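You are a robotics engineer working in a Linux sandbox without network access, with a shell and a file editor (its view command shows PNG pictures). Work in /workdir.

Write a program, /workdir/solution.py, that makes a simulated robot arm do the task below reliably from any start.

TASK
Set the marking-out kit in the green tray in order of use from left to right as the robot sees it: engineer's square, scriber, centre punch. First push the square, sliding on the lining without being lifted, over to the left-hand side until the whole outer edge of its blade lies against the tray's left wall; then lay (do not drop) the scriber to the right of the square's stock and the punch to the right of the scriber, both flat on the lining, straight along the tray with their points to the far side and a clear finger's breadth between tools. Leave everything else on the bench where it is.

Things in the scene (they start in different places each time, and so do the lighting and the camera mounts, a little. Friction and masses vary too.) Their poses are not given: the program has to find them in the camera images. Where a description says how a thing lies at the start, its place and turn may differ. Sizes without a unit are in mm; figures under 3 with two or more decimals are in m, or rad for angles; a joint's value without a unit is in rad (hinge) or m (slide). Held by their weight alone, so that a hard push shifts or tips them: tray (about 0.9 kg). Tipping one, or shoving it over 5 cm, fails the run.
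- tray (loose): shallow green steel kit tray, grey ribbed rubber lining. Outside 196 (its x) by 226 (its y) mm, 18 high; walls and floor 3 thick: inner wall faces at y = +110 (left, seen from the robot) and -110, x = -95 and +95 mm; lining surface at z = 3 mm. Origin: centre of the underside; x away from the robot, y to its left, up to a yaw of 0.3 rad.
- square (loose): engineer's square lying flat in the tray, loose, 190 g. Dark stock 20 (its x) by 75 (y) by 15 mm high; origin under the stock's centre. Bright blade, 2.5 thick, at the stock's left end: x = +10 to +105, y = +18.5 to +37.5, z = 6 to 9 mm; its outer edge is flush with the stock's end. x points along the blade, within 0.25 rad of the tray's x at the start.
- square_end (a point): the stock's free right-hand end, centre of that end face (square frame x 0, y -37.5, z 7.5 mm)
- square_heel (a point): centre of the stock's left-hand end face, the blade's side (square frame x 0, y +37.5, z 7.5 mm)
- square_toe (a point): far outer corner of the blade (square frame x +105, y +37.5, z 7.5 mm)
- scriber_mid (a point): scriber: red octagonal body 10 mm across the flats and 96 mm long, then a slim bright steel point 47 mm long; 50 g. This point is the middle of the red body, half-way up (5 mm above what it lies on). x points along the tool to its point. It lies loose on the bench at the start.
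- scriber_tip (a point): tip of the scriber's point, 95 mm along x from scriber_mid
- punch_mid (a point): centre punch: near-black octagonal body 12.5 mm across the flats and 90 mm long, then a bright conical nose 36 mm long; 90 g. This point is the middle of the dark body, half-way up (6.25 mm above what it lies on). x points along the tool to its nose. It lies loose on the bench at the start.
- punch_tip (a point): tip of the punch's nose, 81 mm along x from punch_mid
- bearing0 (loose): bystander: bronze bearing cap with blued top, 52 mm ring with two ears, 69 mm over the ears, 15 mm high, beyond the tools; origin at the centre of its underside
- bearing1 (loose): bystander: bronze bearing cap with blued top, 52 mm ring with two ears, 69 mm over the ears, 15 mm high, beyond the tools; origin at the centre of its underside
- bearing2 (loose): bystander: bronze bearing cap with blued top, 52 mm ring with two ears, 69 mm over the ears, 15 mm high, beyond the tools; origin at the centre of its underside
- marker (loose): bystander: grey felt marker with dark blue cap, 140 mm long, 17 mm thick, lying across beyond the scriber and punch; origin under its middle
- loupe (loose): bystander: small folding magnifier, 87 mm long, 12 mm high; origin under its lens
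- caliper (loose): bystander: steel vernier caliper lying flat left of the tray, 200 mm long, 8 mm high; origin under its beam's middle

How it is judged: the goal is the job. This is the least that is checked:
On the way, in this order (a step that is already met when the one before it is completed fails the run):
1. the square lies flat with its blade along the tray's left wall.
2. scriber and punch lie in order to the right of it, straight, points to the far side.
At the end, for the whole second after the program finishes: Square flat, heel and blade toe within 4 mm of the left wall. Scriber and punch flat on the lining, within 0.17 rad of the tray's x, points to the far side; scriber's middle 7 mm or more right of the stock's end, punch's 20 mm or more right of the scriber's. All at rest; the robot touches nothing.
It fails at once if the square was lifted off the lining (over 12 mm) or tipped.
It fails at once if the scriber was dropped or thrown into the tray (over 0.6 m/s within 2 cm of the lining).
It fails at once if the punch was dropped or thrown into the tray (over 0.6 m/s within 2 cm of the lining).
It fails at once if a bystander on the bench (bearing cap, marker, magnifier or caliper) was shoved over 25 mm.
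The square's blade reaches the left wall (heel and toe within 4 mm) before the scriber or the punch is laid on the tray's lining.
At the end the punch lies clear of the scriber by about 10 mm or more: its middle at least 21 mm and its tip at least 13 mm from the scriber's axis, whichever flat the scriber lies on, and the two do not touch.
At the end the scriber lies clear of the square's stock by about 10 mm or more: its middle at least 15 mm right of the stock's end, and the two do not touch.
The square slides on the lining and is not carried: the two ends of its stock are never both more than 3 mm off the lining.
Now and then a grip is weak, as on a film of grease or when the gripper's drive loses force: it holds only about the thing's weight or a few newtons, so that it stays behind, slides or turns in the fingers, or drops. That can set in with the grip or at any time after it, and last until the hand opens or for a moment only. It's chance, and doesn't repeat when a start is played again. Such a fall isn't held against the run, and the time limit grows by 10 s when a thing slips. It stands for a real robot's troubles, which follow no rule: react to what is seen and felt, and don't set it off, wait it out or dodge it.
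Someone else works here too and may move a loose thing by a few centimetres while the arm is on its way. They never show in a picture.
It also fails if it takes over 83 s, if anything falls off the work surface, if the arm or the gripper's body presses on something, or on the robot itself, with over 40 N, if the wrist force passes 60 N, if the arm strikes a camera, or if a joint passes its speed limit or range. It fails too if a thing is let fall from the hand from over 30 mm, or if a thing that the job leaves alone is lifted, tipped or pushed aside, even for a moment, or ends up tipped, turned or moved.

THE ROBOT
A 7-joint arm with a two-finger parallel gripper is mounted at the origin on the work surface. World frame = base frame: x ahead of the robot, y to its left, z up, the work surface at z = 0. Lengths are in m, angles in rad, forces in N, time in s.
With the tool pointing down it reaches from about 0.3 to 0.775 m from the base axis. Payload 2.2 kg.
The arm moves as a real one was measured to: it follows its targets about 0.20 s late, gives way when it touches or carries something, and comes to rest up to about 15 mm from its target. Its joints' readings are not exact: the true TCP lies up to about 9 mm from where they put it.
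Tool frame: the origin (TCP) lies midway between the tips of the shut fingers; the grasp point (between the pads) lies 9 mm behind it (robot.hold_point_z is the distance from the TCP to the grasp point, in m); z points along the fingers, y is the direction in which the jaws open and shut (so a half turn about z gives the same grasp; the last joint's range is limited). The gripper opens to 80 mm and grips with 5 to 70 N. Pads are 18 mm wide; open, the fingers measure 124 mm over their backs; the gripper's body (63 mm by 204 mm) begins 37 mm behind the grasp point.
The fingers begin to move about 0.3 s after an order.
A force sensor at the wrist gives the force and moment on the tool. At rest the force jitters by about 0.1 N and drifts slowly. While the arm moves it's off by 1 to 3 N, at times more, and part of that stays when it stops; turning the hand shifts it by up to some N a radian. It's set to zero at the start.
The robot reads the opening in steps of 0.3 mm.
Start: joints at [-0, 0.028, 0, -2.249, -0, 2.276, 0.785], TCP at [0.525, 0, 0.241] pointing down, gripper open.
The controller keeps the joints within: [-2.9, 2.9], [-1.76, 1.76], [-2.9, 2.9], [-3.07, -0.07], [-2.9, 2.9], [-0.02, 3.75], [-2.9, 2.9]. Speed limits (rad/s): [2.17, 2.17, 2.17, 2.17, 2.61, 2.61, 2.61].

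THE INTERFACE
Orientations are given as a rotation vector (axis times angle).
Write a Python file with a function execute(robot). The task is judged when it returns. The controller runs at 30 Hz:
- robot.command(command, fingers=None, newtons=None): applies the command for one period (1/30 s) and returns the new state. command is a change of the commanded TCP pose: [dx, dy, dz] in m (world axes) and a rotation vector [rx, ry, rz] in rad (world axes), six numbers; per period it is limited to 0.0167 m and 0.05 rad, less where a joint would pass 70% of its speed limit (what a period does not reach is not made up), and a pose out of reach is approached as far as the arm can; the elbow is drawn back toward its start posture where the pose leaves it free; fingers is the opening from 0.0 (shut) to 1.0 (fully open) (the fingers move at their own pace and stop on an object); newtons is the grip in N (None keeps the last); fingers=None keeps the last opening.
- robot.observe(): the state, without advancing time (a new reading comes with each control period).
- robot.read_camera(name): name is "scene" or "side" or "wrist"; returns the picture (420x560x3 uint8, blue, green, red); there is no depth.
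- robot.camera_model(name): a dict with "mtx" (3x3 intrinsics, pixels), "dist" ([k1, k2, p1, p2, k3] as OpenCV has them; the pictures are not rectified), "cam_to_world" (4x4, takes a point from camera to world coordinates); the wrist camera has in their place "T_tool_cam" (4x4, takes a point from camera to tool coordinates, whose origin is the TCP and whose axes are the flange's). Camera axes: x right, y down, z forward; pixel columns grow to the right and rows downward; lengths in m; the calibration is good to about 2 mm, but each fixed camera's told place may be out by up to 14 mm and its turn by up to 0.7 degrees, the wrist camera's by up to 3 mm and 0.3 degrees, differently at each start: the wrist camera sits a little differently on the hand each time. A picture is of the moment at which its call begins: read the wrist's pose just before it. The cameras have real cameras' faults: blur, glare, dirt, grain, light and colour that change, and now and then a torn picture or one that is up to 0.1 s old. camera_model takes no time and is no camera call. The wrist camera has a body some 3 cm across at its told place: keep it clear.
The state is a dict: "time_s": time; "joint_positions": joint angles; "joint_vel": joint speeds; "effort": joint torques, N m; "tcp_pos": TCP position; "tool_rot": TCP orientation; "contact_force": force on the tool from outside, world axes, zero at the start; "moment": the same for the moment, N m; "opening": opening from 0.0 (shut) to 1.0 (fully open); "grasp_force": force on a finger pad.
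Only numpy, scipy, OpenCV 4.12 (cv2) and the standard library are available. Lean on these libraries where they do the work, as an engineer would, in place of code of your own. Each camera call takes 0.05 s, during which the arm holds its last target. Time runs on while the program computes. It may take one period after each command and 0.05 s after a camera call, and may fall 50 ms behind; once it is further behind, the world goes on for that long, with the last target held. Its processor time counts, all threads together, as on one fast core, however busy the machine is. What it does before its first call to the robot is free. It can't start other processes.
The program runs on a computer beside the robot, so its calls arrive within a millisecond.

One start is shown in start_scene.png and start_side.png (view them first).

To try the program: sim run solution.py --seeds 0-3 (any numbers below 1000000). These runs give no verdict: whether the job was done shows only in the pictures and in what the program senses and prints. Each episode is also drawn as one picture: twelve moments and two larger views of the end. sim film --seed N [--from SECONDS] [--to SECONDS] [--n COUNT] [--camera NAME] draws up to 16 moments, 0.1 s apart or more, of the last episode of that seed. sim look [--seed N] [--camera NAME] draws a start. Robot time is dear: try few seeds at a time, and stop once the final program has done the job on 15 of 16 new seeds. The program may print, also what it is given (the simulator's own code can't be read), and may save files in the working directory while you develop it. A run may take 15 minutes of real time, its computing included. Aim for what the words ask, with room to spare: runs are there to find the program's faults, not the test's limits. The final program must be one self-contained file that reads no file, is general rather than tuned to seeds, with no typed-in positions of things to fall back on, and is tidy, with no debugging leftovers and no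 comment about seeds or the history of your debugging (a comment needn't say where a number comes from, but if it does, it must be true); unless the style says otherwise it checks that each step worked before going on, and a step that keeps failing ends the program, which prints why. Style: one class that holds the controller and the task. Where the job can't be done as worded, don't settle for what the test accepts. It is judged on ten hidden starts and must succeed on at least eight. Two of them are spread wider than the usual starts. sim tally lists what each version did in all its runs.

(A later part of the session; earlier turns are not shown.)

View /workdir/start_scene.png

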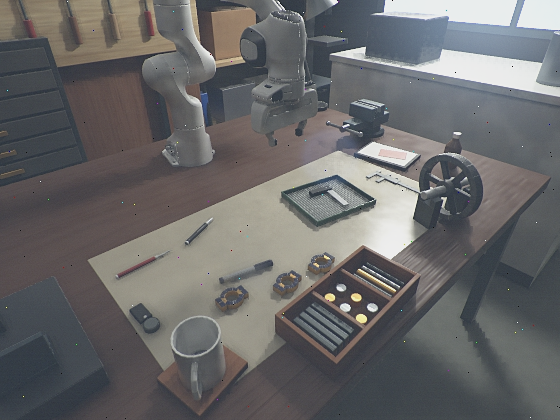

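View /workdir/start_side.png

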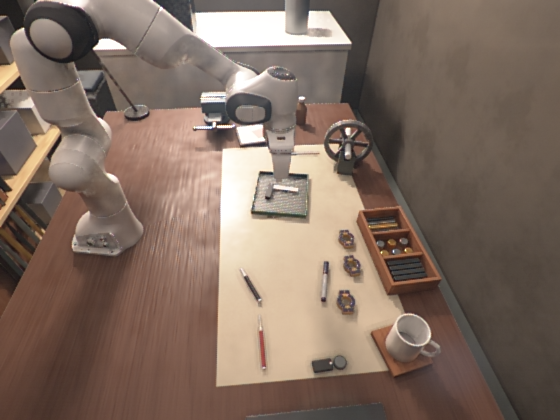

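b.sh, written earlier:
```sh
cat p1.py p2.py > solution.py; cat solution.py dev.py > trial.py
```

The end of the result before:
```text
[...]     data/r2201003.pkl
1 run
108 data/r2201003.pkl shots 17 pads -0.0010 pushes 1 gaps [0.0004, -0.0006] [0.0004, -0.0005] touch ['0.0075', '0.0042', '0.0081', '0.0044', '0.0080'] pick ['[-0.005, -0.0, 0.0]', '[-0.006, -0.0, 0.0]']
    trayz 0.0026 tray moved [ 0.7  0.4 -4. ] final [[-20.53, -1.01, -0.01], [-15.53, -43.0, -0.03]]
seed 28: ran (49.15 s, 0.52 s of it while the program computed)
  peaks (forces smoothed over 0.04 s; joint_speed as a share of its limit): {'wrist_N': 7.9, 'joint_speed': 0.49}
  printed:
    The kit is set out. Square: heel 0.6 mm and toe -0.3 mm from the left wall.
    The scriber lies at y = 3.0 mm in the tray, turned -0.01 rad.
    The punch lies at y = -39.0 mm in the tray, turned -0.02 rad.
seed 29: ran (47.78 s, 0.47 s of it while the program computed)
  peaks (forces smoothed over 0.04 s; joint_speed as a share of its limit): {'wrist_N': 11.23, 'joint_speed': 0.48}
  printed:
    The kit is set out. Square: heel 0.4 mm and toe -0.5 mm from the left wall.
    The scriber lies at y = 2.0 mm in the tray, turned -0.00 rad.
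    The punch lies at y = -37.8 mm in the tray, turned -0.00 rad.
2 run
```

```bash
cd /workdir && sh b.sh && wc solution.py && sim run solution.py --seeds 200-205 2>&1 | tail -80
```

```bash
cd /workdir && cat solution.py | head -c 29000
```

```bash
cd /workdir && cat solution.py | tail -c +29001
```

```text
  933  5962 45967 solution.py
seed 200: ran (44.19 s, 0.49 s of it while the program computed)
  peaks (forces smoothed over 0.04 s; joint_speed as a share of its limit): {'wrist_N': 8.55, 'joint_speed': 0.56}
  printed:
    The kit is set out. Square: heel 0.5 mm and toe -0.3 mm from the left wall.
    The scriber lies at y = 1.0 mm in the tray, turned -0.01 rad.
    The punch lies at y = -42.5 mm in the tray, turned -0.01 rad.
seed 201: ran (45.46 s, 0.56 s of it while the program computed)
  peaks (forces smoothed over 0.04 s; joint_speed as a share of its limit): {'wrist_N': 10.03, 'joint_speed': 0.56}
  printed:
    The kit is set out. Square: heel 0.2 mm and toe -0.5 mm from the left wall.
    The scriber lies at y = -1.4 mm in the tray, turned -0.00 rad.
    The punch lies at y = -42.6 mm in the tray, turned -0.01 rad.
seed 202: ran (45.17 s, 0.67 s of it while the program computed)
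  peaks (forces smoothed over 0.04 s; joint_speed as a share of its limit): {'wrist_N': 10.51, 'joint_speed': 0.53}
  printed:
    The kit is set out. Square: heel 0.7 mm and toe -0.3 mm from the left wall.
    The scriber lies at y = -1.1 mm in the tray, turned -0.01 rad.
    The punch lies at y = -43.5 mm in the tray, turned -0.01 rad.
seed 203: ran (47.13 s, 0.68 s of it while the program computed)
  peaks (forces smoothed over 0.04 s; joint_speed as a share of its limit): {'wrist_N': 10.33, 'joint_speed': 0.5}; upsets: ['scriber was moved 23 mm at 17.2 s']
  printed:
    The kit is set out. Square: heel 0.8 mm and toe -0.0 mm from the left wall.
    The scriber lies at y = -0.4 mm in the tray, turned -0.02 rad.
    The punch lies at y = -41.0 mm in the tray, turned -0.02 rad.
seed 204: ran (42.13 s, 0.59 s of it while the program computed)
  peaks (forces smoothed over 0.04 s; joint_speed as a share of its limit): {'wrist_N': 7.34, 'joint_speed': 0.52}
  printed:
    The kit is set out. Square: heel 0.4 mm and toe -0.4 mm from the left wall.
    The scriber lies at y = -1.6 mm in the tray, turned 0.00 rad.
    The punch lies at y = -42.9 mm in the tray, turned -0.01 rad.
seed 205: ran (42.44 s, 0.51 s of it while the program computed)
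  peaks (forces smoothed over 0.04 s; joint_speed as a share of its limit): {'wrist_N': 11.1, 'joint_speed': 0.48}; upsets: ['scriber was moved 21 mm at 3.8 s']
  printed:
    The kit is set out. Square: heel 0.9 mm and toe -0.2 mm from the left wall.
    The scriber lies at y = -1.0 mm in the tray, turned -0.01 rad.
    The punch lies at y = -43.2 mm in the tray, turned -0.01 rad.
seed 200 drawn, picture: /workdir/pics/film_33_200.png
seed 201 drawn, picture: /workdir/pics/film_33_201.png
seed 202 drawn, picture: /workdir/pics/film_33_202.png
seed 203 drawn, picture: /workdir/pics/film_33_203.png
seed 204 drawn, picture: /workdir/pics/film_33_204.png
seed 205 drawn, picture: /workdir/pics/film_33_205.png
6 run
```

```text
"""Set out the marking-out kit in its tray: square, scriber, centre punch.

Everything is found with the wrist camera: a coarse search over top-down plans of
the picture, then a fine fit of the thing's known outline. Heights are found
by touch. A pose is (x, y, yaw) on the bench; units are m, rad, N and s.
"""
from collections import deque
from itertools import product
from types import SimpleNamespace

import cv2
import numpy as np
from scipy.ndimage import convolve1d, gaussian_filter1d
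from scipy.spatial.transform import Rotation

MM = 1e-3

# The things
LINING = 3 * MM
WALL_X, WALL_Y = 95 * MM, 110 * MM              # inner faces of the tray's walls
RIM_X, RIM_Y, RIM_Z = 97.3 * MM, 112.4 * MM, 17 * MM    # centre line of the rolled rim
STOCK_X, STOCK_Y = 10 * MM, 37.5 * MM           # half sizes of the square's stock
BLADE_TOE, BLADE_INNER, BLADE_TOP = 105 * MM, 18.5 * MM, 9 * MM
# half: half the body's length; point: width of the steel point half-way along it;
# balance: centre of mass ahead of the body's middle; lane: the tool's y in the tray;
# shade, outline: picture channels that show the body and its sides; contrast: the least at its ends
SCRIBER = SimpleNamespace(name="scriber", radius=5 * MM, half=48 * MM, tip=95 * MM, point=3.5 * MM,
                          balance=5 * MM, lane=2 * MM, shade="red", outline="red", contrast=0.09)
PUNCH = SimpleNamespace(name="punch", radius=6.25 * MM, half=45 * MM, tip=81 * MM, point=7 * MM,
                        balance=6 * MM, lane=-40 * MM, shade="dark", outline="slate", contrast=0.25)

# The robot
PAD_HALF, FINGER = 10 * MM, 14.5 * MM           # a fingertip's half width and thickness
FULL_OPENING = 80 * MM
REACH = (0.28, 0.775)
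# Per joint: modified Denavit-Hartenberg a, d and twist (in quarter turns)
LINKS = ((0, 0.333, 0), (0, 0, -1), (0, 0.316, 1), (0.0825, 0, 1), (-0.0825, 0.384, -1), (0, 0, 1), (0.088, 0, 1))
# A rough model of the servo: dry friction and stiffness of the joints, stiffness at the hand
JOINT_FRICTION = np.array([0.9, 1.2, 0.55, 1.05, 1.15, 0.65, 0.39])
JOINT_STIFFNESS = np.array([40.0, 30, 50, 25, 35, 25, 10])
HAND_STIFFNESS = np.array([400.0, 400, 400, 15, 15, 15])


# ---------------------------------------------------------------- geometry

def wrap(angle):
    return (angle + np.pi) % (2 * np.pi) - np.pi


def turn(yaw):
    return np.array([[np.cos(yaw), -np.sin(yaw)], [np.sin(yaw), np.cos(yaw)]])


def compose(frame, x, y, yaw=0.0):
    """World pose of the pose (x, y, yaw) given in `frame`."""
    return np.r_[frame[:2] + turn(frame[2]) @ (x, y), frame[2] + yaw]


def relative(frame, pose):
    """The world `pose` as seen in `frame`."""
    return np.r_[turn(-frame[2]) @ (pose[:2] - frame[:2]), wrap(pose[2] - frame[2])]


def within(frame, x, y, x_range, y_range):
    """Whether the world points (x, y) lie in a rectangle given in `frame`."""
    (a, b), (c, d) = turn(-frame[2]).tolist()
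    x, y = x - float(frame[0]), y - float(frame[1])
    u, v = a * x + b * y, c * x + d * y
    return (x_range[0] < u) & (u < x_range[1]) & (y_range[0] < v) & (v < y_range[1])


def wall_gaps(tray, square):
    """Distances of the square's heel and toe from the tray's left wall."""
    return np.array([WALL_Y - relative(tray, compose(square, x, STOCK_Y))[1] for x in (0, BLADE_TOE)])


def arm_jacobian(joints, tcp):
    """The TCP's velocity and spin per unit speed of each joint."""
    frame, frames = np.eye(4), []
    for (a, d, twist), angle in zip(LINKS, joints):
        ct, st, c, s = 1 - abs(twist), twist, np.cos(angle), np.sin(angle)
        frame = frame @ [[c, -s, 0, a], [s * ct, c * ct, -st, -d * st], [s * st, c * st, ct, d * ct], [0, 0, 0, 1]]
        frames.append(frame[:3])
    axes, origins = np.array(frames)[:, :, 2], np.array(frames)[:, :, 3]
    return np.c_[np.cross(axes, tcp - origins), axes].T


# ---------------------------------------------------------------- vision

def make_view(picture, clear, mtx, cam_to_world):
    """Split a rectified picture into channels that depend little on the light."""
    bgr = cv2.GaussianBlur(picture.astype(np.float32), (0, 0), 0.7)
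    typical = np.percentile(bgr[:300:6, ::6].reshape(-1, 3), 75, axis=0)
    blue, green, red = (c / max(float(t), 1.0) for c, t in zip(cv2.split(bgr), typical))
    log_blue, log_green, log_red = (cv2.log(c + 0.1) for c in (blue, green, red))
    channels = dict(bright=log_red, dark=-log_red, red=log_red - log_green, blue=log_blue - log_green,
                    green=green - 0.7 * red - 0.3 * blue, clear=clear,
                    slate=3 * (log_blue - log_green) - log_red)   # dark steel is bluer than a shadow
    return SimpleNamespace(channels=channels, eye=cam_to_world[:3, 3],
                           projection=mtx @ np.linalg.inv(cam_to_world)[:3])


def plan(view, channel, frame, z, half, step):
    """Top-down plan of a channel at height z, reaching `half` = (x, y) cells of size
    `step` to each side of `frame`. Rows run along the frame's x, columns along its y."""
    axes = turn(frame[2]) * step
    corner = frame[:2] - axes @ half
    to_world = np.array([[axes[0, 1], axes[0, 0], corner[0]],
                         [axes[1, 1], axes[1, 0], corner[1]], [0, 0, z], [0, 0, 1]])
    border = cv2.BORDER_CONSTANT if channel == "clear" else cv2.BORDER_REPLICATE
    return cv2.warpPerspective(view.channels[channel], view.projection @ to_world,
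                               (2 * half[1] + 1, 2 * half[0] + 1), borderMode=border,
                               flags=cv2.INTER_LINEAR | cv2.WARP_INVERSE_MAP)


def search(view, centre, z, span, yaws, size, step, score, allowed=None, count=1):
    """The `count` best distinct (score, pose) within `span` of `centre`, best first,
    for a thing of half extent `size`.

    score(box) rates all places at once; box(channel, x, y, length, width) is the mean
    of a channel over a rectangle centred at (x, y) in the thing's frame.
    allowed(x, y) masks the places in world coordinates."""
    n = int(span / step)
    half = tuple(n + int(s / step) + 2 for s in size)
    cells = np.arange(-n, n + 1, dtype=np.float32) * step
    peaks = []
    for yaw in yaws:
        frame, plans, means = np.r_[centre[:2], yaw], {}, {}

        def box(channel, x, y, length, width):
            kernel = (2 * int(width / step / 2) + 1, 2 * int(length / step / 2) + 1)
            if channel not in plans:
                plans[channel] = plan(view, channel, frame, z, half, step)
            if (channel, kernel) not in means:
                means[channel, kernel] = cv2.blur(plans[channel], kernel)
            i, j = half[0] + round(x / step), half[1] + round(y / step)
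            return means[channel, kernel][i - n:i + n + 1, j - n:j + n + 1]

        scores = score(box)
        if allowed is not None:
            x, y = (float(c) + float(a) * cells[:, None] + float(b) * cells
                    for c, (a, b) in zip(centre, turn(yaw)))
            scores = np.where(allowed(x, y), scores, -np.inf)
        for _ in range(count):
            i, j = np.unravel_index(np.argmax(scores), scores.shape)
            peaks.append((float(scores[i, j]), compose(frame, cells[i], cells[j])))
            scores[max(i - 15, 0):i + 16, max(j - 6, 0):j + 7] = -np.inf
    best = []
    for value, pose in sorted(peaks, key=lambda peak: -peak[0]):
        if len(best) < count and all(np.hypot(*(pose - other)[:2]) > 20 * MM for _, other in best):
            best.append((value, pose))
    return best


def edge(start, end, z, pieces):
    """A straight edge as rows (x0, y0, x1, y1, z); the thing lies to its left."""
    knots = np.linspace(start, end, pieces + 1)
    return np.c_[knots[:-1], knots[1:], np.full(pieces, z)]


def profiles(view, channel, pose, z, edges, offsets):
    """A channel's mean profile across each edge, outward, and which edges are in sight."""
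    start, end = (pose[:2] + edges[:, k:k + 2] @ turn(pose[2]).T for k in (0, 2))
    normal = (end - start)[:, ::-1] * (1, -1)
    normal /= np.linalg.norm(normal, axis=1, keepdims=True)
    along = np.linspace(start, end, 12, axis=1)
    xy = along[:, :, None] + normal[:, None, None] * offsets[:, None]
    p = view.projection
    uvw = xy @ p[:, :2].T + (edges[:, 4] + z)[:, None, None, None] * p[:, 2] + p[:, 3]
    uv = (uvw[..., :2] / uvw[..., 2:]).astype(np.float32).reshape(-1, len(offsets), 2)
    values, clear = (cv2.remap(view.channels[c], uv, None, cv2.INTER_LINEAR).reshape(xy.shape[:3])
                     for c in (channel, "clear"))
    return values.mean(axis=1), clear.min(axis=(1, 2)) > 0.5, (start + end) / 2, normal


def fit(view, channel, pose, z, edges, contrast, windows, ridge=False, free_z=False):
    """Refine a pose so that the edges fall on steps (or ridges) of a channel.

    Returns the pose, the height, and per edge whether it is in sight and its misfit."""
    pose, pitch = np.array(pose, float), 0.25 * MM
    for window in np.array(windows) * MM:
        offsets = np.arange(-window - 3 * MM, window + 3.1 * MM, pitch)
        values, seen, middle, normal = profiles(view, channel, pose, z, edges, offsets)
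        if ridge:
            response = gaussian_filter1d(values, 3) - gaussian_filter1d(values, 10)
        else:
            response = -7.5 * gaussian_filter1d(values, 3, order=1)
        response[:, np.abs(offsets) > window] = -np.inf
        shift, strength = offsets[response.argmax(axis=1)], response.max(axis=1)
        found = seen & (strength > contrast)
        arm = middle - pose[:2]
        parallax = ((middle - view.eye[:2]) * normal).sum(axis=1) / (view.eye[2] - z - edges[:, 4])
        jacobian = np.c_[normal, (arm[:, 0] * normal[:, 1] - arm[:, 1] * normal[:, 0]) / 0.05,
                         parallax * free_z]
        weight = found * 1.0
        for scale in (3 * MM, 2 * MM, 1 * MM, 0.7 * MM, 0.7 * MM):
            change = np.linalg.solve(jacobian.T * weight @ jacobian + np.diag([0.01, 0.01, 0.01, 0.3]),
                                     jacobian.T * weight @ shift)
            residual = shift - jacobian @ change
            weight = found / (1 + (residual / scale) ** 2)
        pose += change[:3] / (1, 1, 0.05)
        z += change[3]
    return SimpleNamespace(pose=pose, z=z, seen=seen, misfit=np.where(found, np.abs(residual), np.inf))


def fit_tray(view, guess, z, walls):
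    """The tray's pose and apparent height from the green rim of at least `walls` walls, or None."""
    corners = np.array([(1, -1), (1, 1), (-1, 1), (-1, -1), (1, -1)]) * (RIM_X, RIM_Y)
    edges = np.vstack([edge(a, b, RIM_Z, 10) for a, b in zip(corners, corners[1:])])
    result = fit(view, "green", guess, z, edges, 0.008, ridge=True, free_z=True, windows=(8, 4, 2))
    matched = result.misfit < 1.5 * MM
    found = matched.reshape(4, -1).sum(axis=1) >= 3
    fixed = found.sum() >= walls and found[::2].any() and found[1::2].any()
    return result if fixed and matched.sum() > 0.5 * result.seen.sum() else None


def find_tray(view, centre, z, span, walls):
    """Search around `centre` for the tray's rim and fit it, or None."""
    green = cv2.GaussianBlur(view.channels["green"], (0, 0), 1.0)
    ridges = cv2.morphologyEx(green, cv2.MORPH_TOPHAT, np.ones((15, 15), np.uint8))
    view.channels["rim"] = np.minimum(ridges, 0.15) * view.channels["clear"]
    view.channels["rim"][[0, -1]] = view.channels["rim"][:, [0, -1]] = 0

    def score(box):
        return sum(box("rim", s * RIM_X, 0, 8 * MM, 2 * RIM_Y) + box("rim", 0, s * RIM_Y, 2 * RIM_X, 8 * MM)
                   for s in (-1, 1))

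    [(_, pose)] = search(view, centre, z + RIM_Z, span, np.arange(-0.6, 0.61, 0.04), (RIM_X, RIM_Y),
                         3 * MM, score)
    return fit_tray(view, pose, z, walls)


def fit_square(view, guess, z):
    """The square's pose from its bright blade, or None. The blade's outer edge is left
    out, as the wall's shadow may lie on it."""
    y = (BLADE_INNER + STOCK_Y) / 2 + 3 * MM
    a, b, c, d = (STOCK_X, BLADE_INNER), (BLADE_TOE, BLADE_INNER), (BLADE_TOE, y), (STOCK_X, y)
    edges = np.vstack([edge(a, b, BLADE_TOP, 10), edge(b, c, BLADE_TOP, 2), edge(d, a, BLADE_TOP, 2)])
    result = fit(view, "bright", guess, z + LINING, edges, 0.11, windows=(7, 3, 2))
    side, ends = (result.misfit[:10] < 1.2 * MM).sum(), (result.misfit[10:] < 3 * MM).sum()
    return result.pose if side >= max(4, 0.65 * result.seen[:10].sum()) and ends else None


def find_square(view, tray):
    """Search the tray for the square's blade and fit it, or None."""
    length, width = BLADE_TOE - STOCK_X, STOCK_Y - BLADE_INNER

    def score(box):
        total = 0
        for x in (-length / 3, 0, length / 3):
            core = box("bright", x, 0, length / 3, width - 4 * MM)
            left, right = (core - box("bright", x, s * (width / 2 + 2.5 * MM), length / 3, 3 * MM) for s in (1, -1))
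            total = total + np.minimum(left, right) + 0.25 * (left + right)
        for s in (-1, 1):
            inside, outside = (box("bright", s * (length / 2 + d), 0, 4 * MM, width - 4 * MM)
                               for d in (-3 * MM, 3 * MM))
            total = total + 0.5 * np.minimum(inside - outside, 0.5)
        return total

    def in_tray(x, y):
        return within(tray.pose, x, y, (-33 * MM, 57 * MM), (-50 * MM, 106 * MM))

    [(_, blade)] = search(view, compose(tray.pose, 12 * MM, 28 * MM), tray.z + LINING + BLADE_TOP, 95 * MM,
                          tray.pose[2] + np.arange(-0.6, 0.61, 0.05), (length / 2 + 6 * MM, width),
                          1.5 * MM, score, in_tray)
    return fit_square(view, compose(blade, -STOCK_X - length / 2, -BLADE_INNER - width / 2), tray.z)


def stands_out(box, channel, x, size, flank, flank_width):
    """How much a bar on the axis exceeds what lies on both sides of it."""
    core = box(channel, x, 0, *size)
    left, right = (core - box(channel, x, y, size[0], flank_width) for y in (flank, -flank))
    return 0.5 * np.minimum(left, right) + 0.25 * (left + right)


def fit_tool(view, tool, guess, z, swing=0.15):
    """Refine the pose of a tool lying on height z from the outline of its body and the
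    steel at both ends; None if neither end of the body shows."""
    h, r = tool.half, tool.radius

    def score(box):
        def contrast(channel, inside, outside, size):
            seen = box("clear", *outside, *size)
            return (box(channel, *inside, *size) - box(channel, *outside, *size)) * seen

        total, points = 0, []
        for s in (-1, 1):
            for x in np.array([-0.75, -0.25, 0.25, 0.75]) * h:
                side = contrast(tool.outline, (x, s * (r - MM)), (x, s * (r + 1.5 * MM)), (h / 2, 2 * MM))
                total += np.minimum(side, 0.4) / 5
            cap = s * (h + 2 * MM)
            total += 0.7 * contrast(tool.shade, (s * (h - 2 * MM), 0), (cap, 0), (3 * MM, 1.4 * r))
            total += 0.6 * stands_out(box, "bright", cap, (3 * MM, 1.2 * r), r + MM, 4 * MM)
            points.append(stands_out(box, "bright", s * (h + 19 * MM), (16 * MM, tool.point), r + MM, 4 * MM))
        return total + 0.6 * np.maximum(*points)

    pose = guess
    for reach, yaws in ((8 * MM, np.arange(-swing, swing + 0.01, 0.03)), (2 * MM, np.linspace(-0.02, 0.02, 5))):
        [(_, pose)] = search(view, pose, z + 1.3 * r, reach, pose[2] + yaws, (h + 28 * MM, r + 4 * MM),
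                             0.5 * MM, score)
    ends = [end[1] for end in (body_end(view, tool, pose, z, s, 4 * MM) for s in (-1, 1)) if end]
    if not ends or max(ends) < tool.contrast:
        return None
    return SimpleNamespace(pose=pose, z=z, contrast=min(ends))


def body_end(view, tool, pose, z, side, window):
    """(shift outward, contrast) of the body's front (side 1) or rear (-1) end; None if hidden."""
    x, y = side * tool.half, side * tool.radius / 2
    offsets = np.arange(-window - 2 * MM, window + 2.1 * MM, 0.5 * MM)
    [values], [seen], _, _ = profiles(view, tool.shade, pose, z, edge((x, -y), (x, y), 1.5 * tool.radius, 1), offsets)
    drop = values[:-8] - values[8:]
    return (offsets[4 + drop.argmax()], float(drop.max())) if seen else None


def body_contrast(view, tool, pose, z):
    """By how much even the faintest bit of the body differs from every bit of the point."""
    shade, clear = (plan(view, c, pose, z + 1.3 * tool.radius, (72, 4), MM) for c in (tool.shade, "clear"))
    x = np.arange(-72, 73) * MM
    body = gaussian_filter1d(shade.mean(axis=1), 2)[np.abs(x) < tool.half - 7 * MM]
    point = gaussian_filter1d(shade[:, 3:-3].mean(axis=1), 1.5)[(x > tool.half + 6 * MM) & (clear[:, 4] > 0.5)]
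    return float(body.min() - point.max()) if len(point) else 0.0


def point_evidence(view, tool, pose, z):
    """How much more the pose's front end looks like a steel point than its rear end, as a
    log ratio. An end out of sight counts as half way between a point and bare bench."""
    offsets = np.arange(-7, 7.1, 0.5) * MM
    edges = np.vstack([edge((s * (tool.half + 7 * MM), 0), (s * (tool.half + 31 * MM), 0), tool.radius, 3)
                       for s in (1, -1)])
    strength = 0.01
    for channel in ("bright", "blue"):
        values, seen, _, _ = profiles(view, channel, pose, z, edges, offsets)
        values = gaussian_filter1d(values, 1.2)
        core = values[:, 9:-9].max(axis=1)
        left, right = core - values[:, :13].min(axis=1), core - values[:, -13:].min(axis=1)
        strength = strength + np.sqrt(np.maximum(left, 0) * np.maximum(right, 0))
    front, rear = (np.log(end[sight]).mean() if sight[0] else np.log(0.08)
                   for end, sight in zip(strength.reshape(2, 3), seen.reshape(2, 3)))
    return float(front - rear)


def find_tool(view, tool, centre, span, z, allowed):
    """The best match to a tool near `centre`, or None: a slim body with a point at one end."""
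    h, r = tool.half, tool.radius
    third = 2 * h / 3 - 2 * MM

    def score(box):
        body = np.minimum.reduce([box(tool.shade, x, 0, third, 1.4 * r) for x in (-third, 0, third)])
        slim = np.minimum.reduce([stands_out(box, tool.shade, x, (third, 1.4 * r), r + 5 * MM, 5 * MM)
                                  for x in (-third, 0, third)])
        ways = []
        for s in (-1, 1):
            point = stands_out(box, "bright", s * (h + 15 * MM), (20 * MM, 5 * MM), r + 3 * MM, 5 * MM)
            ends = body - np.maximum(box(tool.shade, s * (h + 7 * MM), 0, 9 * MM, 5 * MM),
                                     box(tool.shade, -s * (h + 3 * MM), 0, 5 * MM, 5 * MM))
            ways.append(np.minimum(ends, slim + (np.maximum(point, 0) if tool is PUNCH else 0)) + 0.2 * slim)
        total = np.maximum(*ways)
        if tool is PUNCH:
            red, blue = (box(channel, 0, 0, 2 * h, 1.4 * r) for channel in ("red", "blue"))
            total -= np.maximum(np.abs(red) - 0.1, 0) + np.maximum(blue - 0.25, 0)
        return np.where(box("clear", 0, 0, 2 * h, 5 * MM) > 0.95, total, -1)

    matches = []
    for value, pose in search(view, centre, z + r, span, np.arange(0, np.pi, np.pi / 32),
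                              (h + 26 * MM, r + 9 * MM), 2 * MM, score, allowed, count=5):
        match = fit_tool(view, tool, pose, z) if value > 0.1 else None
        if match is None or match.contrast < tool.contrast:
            continue
        evidence = point_evidence(view, tool, match.pose, z)
        match.pose[2] = wrap(match.pose[2] + np.pi * (evidence < 0))
        unbroken = body_contrast(view, tool, match.pose, z)
        match.score = value + match.contrast + unbroken + 0.2 * abs(evidence)
        if abs(evidence) > 0.9 and (tool is SCRIBER or unbroken > 0.22):
            matches.append(match)
    return max(matches, key=lambda match: match.score, default=None)


def pads_offset(view, hand, z):
    """How far to the left of the TCP the shut pads appear, which is the camera's error."""
    across = plan(view, "bright", hand, z + 18 * MM, (24, 60), 0.25 * MM).mean(axis=0)
    slope = gaussian_filter1d(across, 3, order=1)
    shifts, pad = np.arange(-18, 19), 33
    dark_block = slope[60 + shifts + pad] - slope[60 + shifts - pad]
    return shifts[np.argmax(dark_block)] * 0.25 * MM if dark_block.max() > 0.03 else 0.0


def clutter(view, pose, z, inner, outer):
    """For places along a tool, how much lies where the fingertips would come down,
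    between `inner` and `outer` from its axis: (places, amounts)."""
    half = (60, round(outer / MM))
    beside = np.abs(np.arange(-half[1], half[1] + 1)) * MM >= inner
    unlike = 0
    for channel in ("bright", "red", "blue"):
        patch = cv2.GaussianBlur(plan(view, channel, pose, z + 5 * MM, half, MM), (0, 0), 1.5)
        unlike = unlike + np.abs(patch - np.median(patch[15:-15], axis=0))
    unlike = np.clip(unlike - 0.2, 0, 0.3) * plan(view, "clear", pose, z + 5 * MM, half, MM)
    amounts = np.convolve(unlike[:, beside].mean(axis=1), np.ones(27) / 27, "same")
    return np.arange(-30, 31) * MM, amounts[30:-30]


# ---------------------------------------------------------------- controller and task

class KitSetter:
    """Moves the arm and does the job. The hand's pose is (x, y, z, tilt x, tilt y, yaw)."""

    PERIOD, LAG = 1 / 30, 0.21
    SPEED, TURN_SPEED, WRIST_SPEED = 0.35, 1.25, 1.45
    GRIP, SOFT_GRIP = 35.0, 6.0
    TOUCH_FORCE, WALL_FORCE = 2.5, 2.0
    SLACK = 6 * MM              # between each pad and a tool, going down around it
    TIP_CLEARANCE = 1.5 * MM    # of the fingertips over the surface while gripping
    TRAVEL_Z = 0.07
    ALL_BUT_Z = np.array([1, 1, 0, 1, 1, 1])
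    ATTEMPTS = 5
    TIME_LIMIT, SLIP_TIME, ATTEMPT_TIME = 83.0, 10.0, 12.0
    # Hand positions from which the camera covers the left and the right of the bench
    LEFT_VIEWS = ((0.56, 0.15, 0.37), (0.62, 0.02, 0.37), (0.48, 0.28, 0.37), (0.45, 0.05, 0.37))
    RIGHT_VIEWS = ((0.55, -0.25, 0.40), (0.44, -0.30, 0.33), (0.62, -0.10, 0.33), (0.46, -0.05, 0.33),
                   (0.58, -0.38, 0.30))

    def __init__(self, robot):
        self.robot = robot
        self.camera = robot.camera_model("wrist")
        self.mount = np.array(self.camera["T_tool_cam"])
        self.rectify = cv2.initUndistortRectifyMap(self.camera["mtx"], self.camera["dist"], None,
                                                   self.camera["mtx"], (560, 420), cv2.CV_16SC2)
        self.state = robot.observe()
        self.goal = np.zeros(6)
        self.goal = self.measured()
        self.sent = self.goal.copy()
        self.trim = np.zeros(6)
        self.history = deque([(self.state["time_s"], self.goal)], maxlen=9)
        self.opening, self.newtons = FULL_OPENING, self.GRIP
        self.bench_z = 0.0          # the bench's height as the joints' readings have it
        self.lining_z = None        # the same for the lining, once it has been touched
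        self.tray = self.square = None
        self.tools = {}             # where each tool was last seen
        self.survey_views = deque(self.RIGHT_VIEWS[:2] + self.LEFT_VIEWS[:1] + self.RIGHT_VIEWS[2:])
        self.handled = set()        # the tools that have been gripped so far
        self.misses = 0             # attempts in a row that ended without a grip
        self.blocked = []           # places where the fingers came down on something
        self.deadline = self.TIME_LIMIT

    # ------------------------------------------------------------ control

    def measured(self):
        axes = Rotation.from_rotvec(self.state["tool_rot"]).as_matrix()
        yaw = self.goal[5] + wrap(np.arctan2(axes[1, 0], axes[0, 0]) - self.goal[5])
        return np.r_[self.state["tcp_pos"], axes[1, 2], -axes[0, 2], yaw]

    def hand(self):
        return self.measured()[[0, 1, 5]]

    def gap(self):
        return self.state["opening"] * FULL_OPENING

    def step(self, goal=None, learn=1.0):
        """One control period. To the goal are added the offset that overcomes the joints'
        friction and a trim that takes out what error is left when the hand is slow.
        `learn` (per axis) is 0 where the hand leans on something."""
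        goal = self.goal if goal is None else goal
        velocity = (goal - self.goal) / self.PERIOD
        self.goal = goal
        now = self.state["time_s"]
        self.history.append((now, goal))
        times, goals = zip(*self.history)
        due = np.array([np.interp(now - self.LAG, times, axis) for axis in np.transpose(goals)])
        pace = np.abs(goal - goals[0]) * (1, 1, 1, 0.2, 0.2, 0.2) / (8 * self.PERIOD)
        gate = 1 / (1 + (pace / 0.05) ** 4 + (np.linalg.norm(pace) / 0.08) ** 4)
        error = (due - self.measured()) * learn * gate
        limit = np.array([0.025, 0.025, 0.015, 0.05, 0.05, 0.3])
        self.trim = np.clip(self.trim + 0.045 * error, -limit, limit)

        jacobian = arm_jacobian(self.state["joint_positions"], self.state["tcp_pos"])
        stiffness = np.diag(JOINT_STIFFNESS) + jacobian.T * HAND_STIFFNESS @ jacobian
        sense = np.clip(np.linalg.pinv(jacobian) @ (0.7 * velocity + error) / 0.003, -1, 1)
        target = goal + self.trim + 0.15 * error + jacobian @ np.linalg.solve(stiffness, 0.6 * JOINT_FRICTION * sense)

        after, before = (Rotation.from_rotvec([p[3], p[4], 0]) * Rotation.from_rotvec([0, 0, p[5]])
                         for p in (target, self.sent))
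        shift, twist = (target - self.sent)[:3], (after * before.inv()).as_rotvec()
        share = 1 / max(1, np.linalg.norm(shift) / 0.016, np.linalg.norm(twist) / 0.048)
        self.state = self.robot.command(share * np.r_[shift, twist],
                                        fingers=self.opening / FULL_OPENING, newtons=self.newtons)
        self.sent = self.sent + share * (target - self.sent)

    def wait(self, seconds, learn=1.0):
        for _ in range(round(seconds / self.PERIOD)):
            self.step(learn=learn)

    def settle(self, tolerance=2 * MM, timeout=0.9):
        """Wait until the hand is close to its goal and nearly still."""
        for _ in range(round(timeout / self.PERIOD)):
            before = self.measured()
            self.step()
            scale = (1, 1, 1, 0.1, 0.1, 0.1)
            error, motion = (np.abs((self.measured() - p) * scale).max() for p in (self.goal, before))
            if error < tolerance and motion < 0.12 * tolerance:
                return

    def move(self, *waypoints, speed=SPEED, abort=None):
        """Go smoothly through waypoints (pose, z); False if `abort()` stopped the move."""
        path = [self.goal]
        for pose, z in waypoints:
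            point = np.array([pose[0], pose[1], z, 0, 0, pose[2]])
            change = point - path[-1]
            wrist_turn = change[5] - np.arctan2(point[1], point[0]) + np.arctan2(path[-1][1], path[-1][0])
            seconds = max(np.linalg.norm(change[:3]) / speed, abs(change[5]) / self.TURN_SPEED,
                          abs(wrist_turn) / self.WRIST_SPEED)
            path.extend(np.linspace(path[-1], point, int(seconds / self.PERIOD) + 2)[1:])
        window = np.hanning(13)[1:-1]
        padded = np.pad(path, ((len(window) - 1,) * 2, (0, 0)), mode="edge")
        for goal in convolve1d(padded, window / window.sum(), axis=0, mode="nearest")[6:-5]:
            self.step(goal)
            if abort is not None and abort():
                return False
        return True

    def here(self):
        return self.goal[[0, 1, 5]]

    def fly(self, pose, z):
        """Move to a pose, rising clear of everything on the bench first."""
        rise = [(self.here(), self.bench_z + 0.08)] if self.goal[2] < self.bench_z + 0.05 else []
        self.move(*rise, (pose, z))

    def creep(self, direction, distance, speed, force):
        """Go along a direction until something pushes back with `force`; True if it did."""
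        direction = np.r_[direction, 0, 0, 0]
        start, felt = self.measured(), 0
        zero = self.resting_force()
        for count in range(round((distance / speed + 1.0) / self.PERIOD)):
            resistance = (zero - self.state["contact_force"]) @ direction[:3]
            felt = felt + 1 if resistance > force else 0
            if felt >= 2 or resistance > 2 * force:
                return True
            if (self.measured() - start) @ direction > distance:
                break
            self.step(self.goal + direction * speed * self.PERIOD * min(1, (count + 1) / 4),
                      learn=1 - np.abs(direction))
        return False

    def rebase(self, goal):
        """Drop the part of a move that something was in the way of."""
        self.goal = goal
        self.history.clear()

    def resting_force(self):
        samples = []
        for _ in range(3):
            self.step()
            samples.append(self.state["contact_force"])
        return np.mean(samples, axis=0)

    def touch_down(self, lowest, force=TOUCH_FORCE):
        """Lower the hand until it meets something, and stop there; the height, or None."""
        touched = self.creep((0, 0, -1), self.measured()[2] - lowest, 0.02, force)
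        height = self.m
```

```text
easured()[2]
        self.rebase(np.r_[self.goal[:2], height, self.goal[3:]])
        return height if touched else None

    def hover_at(self, z):
        """Take the hand off what it has just touched and hold it at height z."""
        self.step(np.r_[self.goal[:2], z, self.goal[3:]], learn=0)
        self.wait(0.2, learn=self.ALL_BUT_Z)
        self.settle(1.2 * MM, 0.5)

    def reachable_yaw(self, pose):
        """The pose's yaw as the last joint can take it, or None."""
        bearing = np.arctan2(pose[1], pose[0])
        last_joint = wrap(np.pi / 4 + bearing - pose[2])
        return np.pi / 4 + bearing - last_joint if abs(last_joint) < 2.7 else None

    # ------------------------------------------------------------ looking

    def look(self):
        """A wrist picture, with the fingers and the picture's border masked."""
        self.state = self.robot.observe()
        tool_to_world = np.eye(4)
        tool_to_world[:3, :3] = Rotation.from_rotvec(self.state["tool_rot"]).as_matrix()
        tool_to_world[:3, 3] = self.state["tcp_pos"]
        picture = cv2.remap(self.robot.read_camera("wrist"), *self.rectify, cv2.INTER_LINEAR)
        clear = np.zeros(picture.shape[:2], np.float32)
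        clear[4:-14, 5:-5] = 1
        to_pixels = self.camera["mtx"] @ np.linalg.inv(self.mount)[:3]
        for side in (-1, 1):
            corners = np.array([(x, side * (self.gap() / 2 + y), z, 1) for z, back in
                                ((2 * MM, 18 * MM), (-18 * MM, 19 * MM), (-45 * MM, 32 * MM))
                                for x, y in product((-13 * MM, 13 * MM), (-2.5 * MM, back))]) @ to_pixels.T
            cv2.fillConvexPoly(clear, cv2.convexHull(np.int32(corners[:, :2] / corners[:, 2:])), 0)
        return make_view(picture, clear, self.camera["mtx"], tool_to_world @ self.mount)

    def see(self, find, tries=2):
        """What `find` makes of a picture; takes another if it makes nothing of the first."""
        for _ in range(tries):
            result = find(self.look())
            if result is not None:
                return result
            self.wait(0.1)
        return None

    def align_camera(self):
        """Correct the camera's sideways place on the hand from its view of the shut fingers."""
        if self.gap() < 1 * MM:
            offsets = [pads_offset(self.look(), self.hand(), self.measured()[2]) for _ in range(3)]
            self.mount[1, 3] += np.median(offsets)

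    def locate_tray(self):
        for x, y, z in self.LEFT_VIEWS:
            self.fly((x, y, 0.0), z)
            self.settle(6 * MM)
            self.tray = self.see(lambda view: find_tray(view, (x - 0.02, y), 0.0, 0.22, walls=3))
            if self.tray is not None:
                return
        raise RuntimeError("the tray is nowhere to be seen")

    def update_tray(self, view, walls):
        pose, z = self.tray.pose, self.tray.z
        tray = fit_tray(view, pose, z, walls) or find_tray(view, pose, z, 0.07, walls)
        self.tray = tray or self.tray
        return tray

    def tray_and_square(self, view):
        """Update the tray and the square from a picture; the picture if both are in it."""
        tray = self.update_tray(view, walls=3)
        square = tray and find_square(view, tray)
        if square is None:
            return None
        self.square = square
        return view

    def inspect_tray(self):
        """Look into the tray from above; returns the picture."""
        for x, y, z in ((0.0, 0.03, 0.22), (0.02, -0.01, 0.28), (-0.02, 0.07, 0.25)):
            self.fly(compose(self.tray.pose, x, y), z)
            self.settle(3 * MM)
            view = self.see(self.tray_and_square)
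            if view is not None:
                return view
        raise RuntimeError("the tray and the square cannot be made out")

    def spot_tool(self, view, tool, centre, span):
        """Search a picture for a tool, and remember where it is."""
        def allowed(x, y):
            reach = np.hypot(x, y)
            mask = (REACH[0] < reach) & (reach < REACH[1])
            if tool is PUNCH:   # the stock and the shadows of blade, wall and scriber are dark bars too
                mask &= ~within(self.square, x, y, (-0.08, 0.115), (-0.005, 0.05))
                mask &= ~within(self.square, x, y, (-0.025, 0.025), (-0.05, 0.05))
                if SCRIBER.name in self.tools:
                    mask &= ~within(self.tools[SCRIBER.name], x, y, (-0.06, 0.06), (-0.009, 0.009))
            return mask

        inside = within(self.tray.pose, *centre[:2], (-WALL_X, WALL_X), (-WALL_Y, WALL_Y))
        match = find_tool(view, tool, centre, span, self.tray.z + LINING if inside else self.bench_z, allowed)
        if match is not None:
            self.tools[tool.name] = match.pose
        return match

    def survey(self, tool):
        """Search the bench from high up for a tool."""
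        for _ in range(len(self.survey_views)):
            x, y, z = self.survey_views[0]
            self.survey_views.rotate(-1)
            self.fly((x, y, 0.0), z)
            self.settle(6 * MM)
            view, centre = self.look(), np.array([x - 0.03, y])
            for each in (SCRIBER, PUNCH):
                if each.name not in self.tools:
                    self.spot_tool(view, each, centre, 0.24)
            if tool.name in self.tools:
                return
        raise RuntimeError(f"the {tool.name} is nowhere to be seen")

    # ------------------------------------------------------------ the square

    def square_is_home(self):
        return wall_gaps(self.tray.pose, self.square).max() < 2.5 * MM

    def push_square(self):
        """Push with the shut fingers in the square's inner corner: they press on the blade
        between heel and toe, and the stock, lying against them, limits its swing."""
        corner = np.array([STOCK_X + PAD_HALF, BLADE_INNER - FINGER])
        entry = corner + (6 * MM, -8 * MM)
        self.opening = 0.0
        lining = self.tray.z + LINING
        self.fly(compose(self.square, *entry), lining + 0.05)
        self.settle(3 * MM)
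        square = self.see(lambda view: fit_square(view, self.square, self.tray.z))
        if square is None:
            print("The square is not where it was.")
            return
        # The joints' errors change with the pose, so the tray is taken relative to this closer view.
        self.tray.pose, self.square = compose(square, *relative(self.square, self.tray.pose)), square
        self.move((compose(self.square, *entry), lining + 0.018), speed=0.15)
        self.settle()
        height = self.touch_down(lining - 0.012)
        if height is None or height > lining + BLADE_TOP:
            print("The fingers did not find the lining beside the square.")
            return
        self.lining_z = height
        self.bench_z = height - LINING
        z = height + 1 * MM
        self.hover_at(z)

        start = compose(self.square, corner[0] - 1 * MM, corner[1])
        x, y, _ = relative(self.tray.pose, start)
        x = np.clip(x, -WALL_X + STOCK_X + corner[0] + 8 * MM, WALL_X - BLADE_TOE + corner[0] - 8 * MM)
        home = WALL_Y - STOCK_Y + corner[1]
        short = home - 8 * MM
        route = [compose(self.square, corner[0] - 1 * MM, entry[1] + 3 * MM)]
        if y < short:
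            route += [start, compose(self.tray.pose, x, (y + short) / 2), compose(self.tray.pose, x, short)]
        left = np.r_[turn(self.tray.pose[2])[:, 1], 0]
        zero = self.resting_force()
        if self.move(*((pose, z) for pose in route), speed=0.04,
                     abort=lambda: (zero - self.state["contact_force"]) @ left > 5):
            remaining = home - relative(self.tray.pose, self.hand())[1]
            self.creep(left, remaining + 13 * MM, 0.015, self.WALL_FORCE)
        self.rebase(np.r_[self.measured()[:2], self.goal[2:]])
        self.move((compose(self.here(), 3 * MM, -5 * MM), z + 4 * MM), speed=0.05)

    # ------------------------------------------------------------ the scriber and the punch

    def place_for(self, tool):
        return compose(self.tray.pose, -(tool.tip - tool.half - 4 * MM) / 2, tool.lane)

    def in_place(self, tool, pose):
        x, y, yaw = relative(self.place_for(tool), pose)
        return abs(x) < 18 * MM and abs(y) < 8 * MM and abs(yaw) < 0.1

    def is_placed(self, view, tool):
        """Whether the picture shows the tool in its lane, straight and point away."""
        if tool.name not in self.handled:
            return False
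        match = self.spot_tool(view, tool, self.place_for(tool), 0.04)
        return match is not None and self.in_place(tool, match.pose)

    def hand_over(self, pose, x):
        """Hand pose at x along a tool, the camera on its point's side if the wrist allows."""
        spot = compose(pose, x, 0)
        yaw = self.reachable_yaw(spot)
        if yaw is None:
            yaw = self.reachable_yaw(spot + (0, 0, np.pi))
        return np.r_[spot[:2], yaw]

    def spot_near(self, tool, pose):
        """Look for a tool around a pose, then farther out; the match and its picture."""
        for span in (0.03, 0.10):
            view = self.look()
            match = self.spot_tool(view, tool, pose, span)
            if match is not None:
                break
        return match, view

    def approach(self, tool):
        """Bring the hand above a tool and in line with it; the match and its picture."""
        for _ in range(3):
            if tool.name not in self.tools:
                self.survey(tool)
            expected = self.tools.pop(tool.name)
            above = self.hand_over(expected, tool.balance)
            for aside, z in ((0.0, 0.15), (0.03, 0.24)):
                self.fly(compose(above, 0, aside), self.bench_z + z)
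                self.settle(4 * MM)
                match, view = self.spot_near(tool, expected)
                if match is not None:
                    x, y, yaw = relative(expected, match.pose)
                    if np.hypot(x, y) < 0.025 and abs(yaw) < 0.3:
                        return match, view
                    break
        return None, None

    def holding(self, tool):
        return 1.5 * tool.radius < self.gap() < 2.4 * tool.radius

    def pick(self, tool, match, view):
        """Grip a tool across its body, near its balance point where the fingers have room;
        the tool's pose in the hand, or None."""
        places, amounts = clutter(view, match.pose, match.z, self.opening / 2 - 2 * MM,
                                  self.opening / 2 + FINGER + 3 * MM)
        for spot in self.blocked:
            x, y, _ = relative(match.pose, spot)
            amounts += np.hypot(places - x, y) < 2 * PAD_HALF
        along = places[np.argmin(amounts + 0.3 * np.abs(places - tool.balance))]
        grasp = self.hand_over(match.pose, along)
        in_hand = relative(grasp, match.pose)

        self.move((grasp, match.z + 0.04), speed=0.25)
        self.settle(2.5 * MM)
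        match = self.see(lambda view: fit_tool(view, tool, match.pose, match.z, swing=0.0))
        if match is None:
            return None
        grasp = np.r_[compose(match.pose, along, 0)[:2], grasp[2] + wrap(match.pose[2] - in_hand[2] - grasp[2])]
        self.move((grasp, match.z + 0.017), speed=0.12)
        self.settle()
        height = self.touch_down(match.z - 0.015)
        if height is None or height > match.z + 8 * MM:
            self.blocked.append(grasp)
            return None
        self.opening = 0.0
        self.hover_at(height + self.TIP_CLEARANCE)
        for _ in range(45):
            before = self.gap()
            self.step()
            if self.state["grasp_force"] > 2.0 and abs(self.gap() - before) < 0.1 * MM:
                break
        self.wait(0.1)
        if self.holding(tool):
            return in_hand
        self.release(tool)
        return None

    def release(self, tool):
        self.opening = 2 * (tool.radius + self.SLACK)
        for _ in range(36):
            self.step(learn=self.ALL_BUT_Z)
            if abs(self.gap() - self.opening) < 2 * MM:
                break

    def hand_for(self, tool, in_hand):
        """Hand pose that puts the held tool in its place."""
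        pose = compose(self.place_for(tool), *relative(in_hand, np.zeros(3)))
        return np.r_[pose[:2], np.pi / 2 + wrap(pose[2] - np.pi / 2)]

    def lay(self, tool, in_hand):
        """Carry the gripped tool to the tray and lay it down; False if it was lost."""
        def lost():
            return self.gap() < 2.5 * MM

        above = self.hand_for(tool, in_hand)
        lookout = np.r_[compose(above, 0.025, 0)[:2], above[2]]
        if not self.move((self.here(), self.bench_z + self.TRAVEL_Z), (lookout, self.bench_z + 0.1),
                         speed=0.28, abort=lost):
            return False
        self.settle(4 * MM)
        view = self.look()
        self.update_tray(view, walls=2)
        side = 1 if abs(in_hand[2]) < np.pi / 2 else -1
        end = body_end(view, tool, compose(self.hand(), *in_hand), self.measured()[2] - self.TIP_CLEARANCE,
                       side, 15 * MM)
        seen = end is not None and end[1] > 1.5 * tool.contrast
        if seen:
            in_hand = in_hand + (end[0], 0, 0)
        # A tool whose end is not where it was gripped may hang down: go gently.
        speed = 0.2 if seen and abs(end[0]) < 7 * MM else 0.06
        if not self.move((self.hand_for(tool, in_hand), self.lining_z + 0.012), speed=speed, abort=lost):
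            return False
        self.settle()
        resting = self.lining_z + self.TIP_CLEARANCE
        height = self.touch_down(resting - 8 * MM)
        if height is not None and height > resting + 3 * MM:
            # One end touched first: let the tool swing level between the pads.
            self.newtons = self.SOFT_GRIP
            self.wait(0.4, learn=0)
            self.touch_down(resting, force=8.0)
        self.wait(0.1, learn=0)
        self.release(tool)
        return True

    def fetch(self, tool):
        """One attempt to bring a tool to its place; True if it has been left there."""
        self.opening, self.newtons = 2 * (tool.radius + self.SLACK), self.GRIP
        match, view = self.approach(tool)
        if match is not None and tool.name in self.handled and self.in_place(tool, match.pose):
            return True
        in_hand = match and self.pick(tool, match, view)
        if in_hand is None:
            print(f"No grip on the {tool.name}.")
            self.misses += 1
            if self.misses % 2 == 0:    # it may not have been the tool: search afresh
                self.tools.pop(tool.name, None)
            return False
        self.handled.add(tool.name)
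        self.misses = 0
        if self.lay(tool, in_hand):
            self.tools[tool.name] = self.place_for(tool)
            return True
        print(f"The {tool.name} slipped from the fingers.")
        self.deadline += self.SLIP_TIME
        del self.tools[tool.name]
        self.wait(0.2)
        self.opening = 2 * (tool.radius + self.SLACK)
        self.move((self.here(), self.bench_z + 0.24))
        self.settle(6 * MM)
        self.spot_tool(self.look(), tool, self.hand(), 0.16)
        return False

    # ------------------------------------------------------------ the job

    def report(self):
        heel, toe = wall_gaps(self.tray.pose, self.square) / MM
        print(f"The kit is set out. Square: heel {heel:.1f} mm and toe {toe:.1f} mm from the left wall.")
        for tool in (SCRIBER, PUNCH):
            _, y, yaw = relative(self.tray.pose, self.tools[tool.name])
            print(f"The {tool.name} lies at y = {y / MM:.1f} mm in the tray, turned {yaw:.2f} rad.")

    def run(self):
        """Look into the tray, do the first thing that is not yet right, and look again."""
        self.opening = 0.0
        self.locate_tray()
        self.align_camera()
        tries = dict(square=0, scriber=0, punch=0)

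        def count(name):
            tries[name] += 1
            if tries[name] > self.ATTEMPTS:
                raise RuntimeError(f"the {name} is not in its place after {self.ATTEMPTS} attempts")
            if self.state["time_s"] > self.deadline - self.ATTEMPT_TIME:
                raise RuntimeError(f"no time is left to put the {name} right")

        while True:
            view = self.inspect_tray()
            if self.lining_z is None or not self.square_is_home():
                count("square")
                self.push_square()
                continue
            tool = next((each for each in (SCRIBER, PUNCH) if not self.is_placed(view, each)), None)
            if tool is None:
                self.report()
                return
            count(tool.name)
            while not self.fetch(tool):
                count(tool.name)


def execute(robot):
    cv2.setNumThreads(1)
    try:
        KitSetter(robot).run()
    except RuntimeError as reason:
        print(f"Stopped: {reason}.")
```

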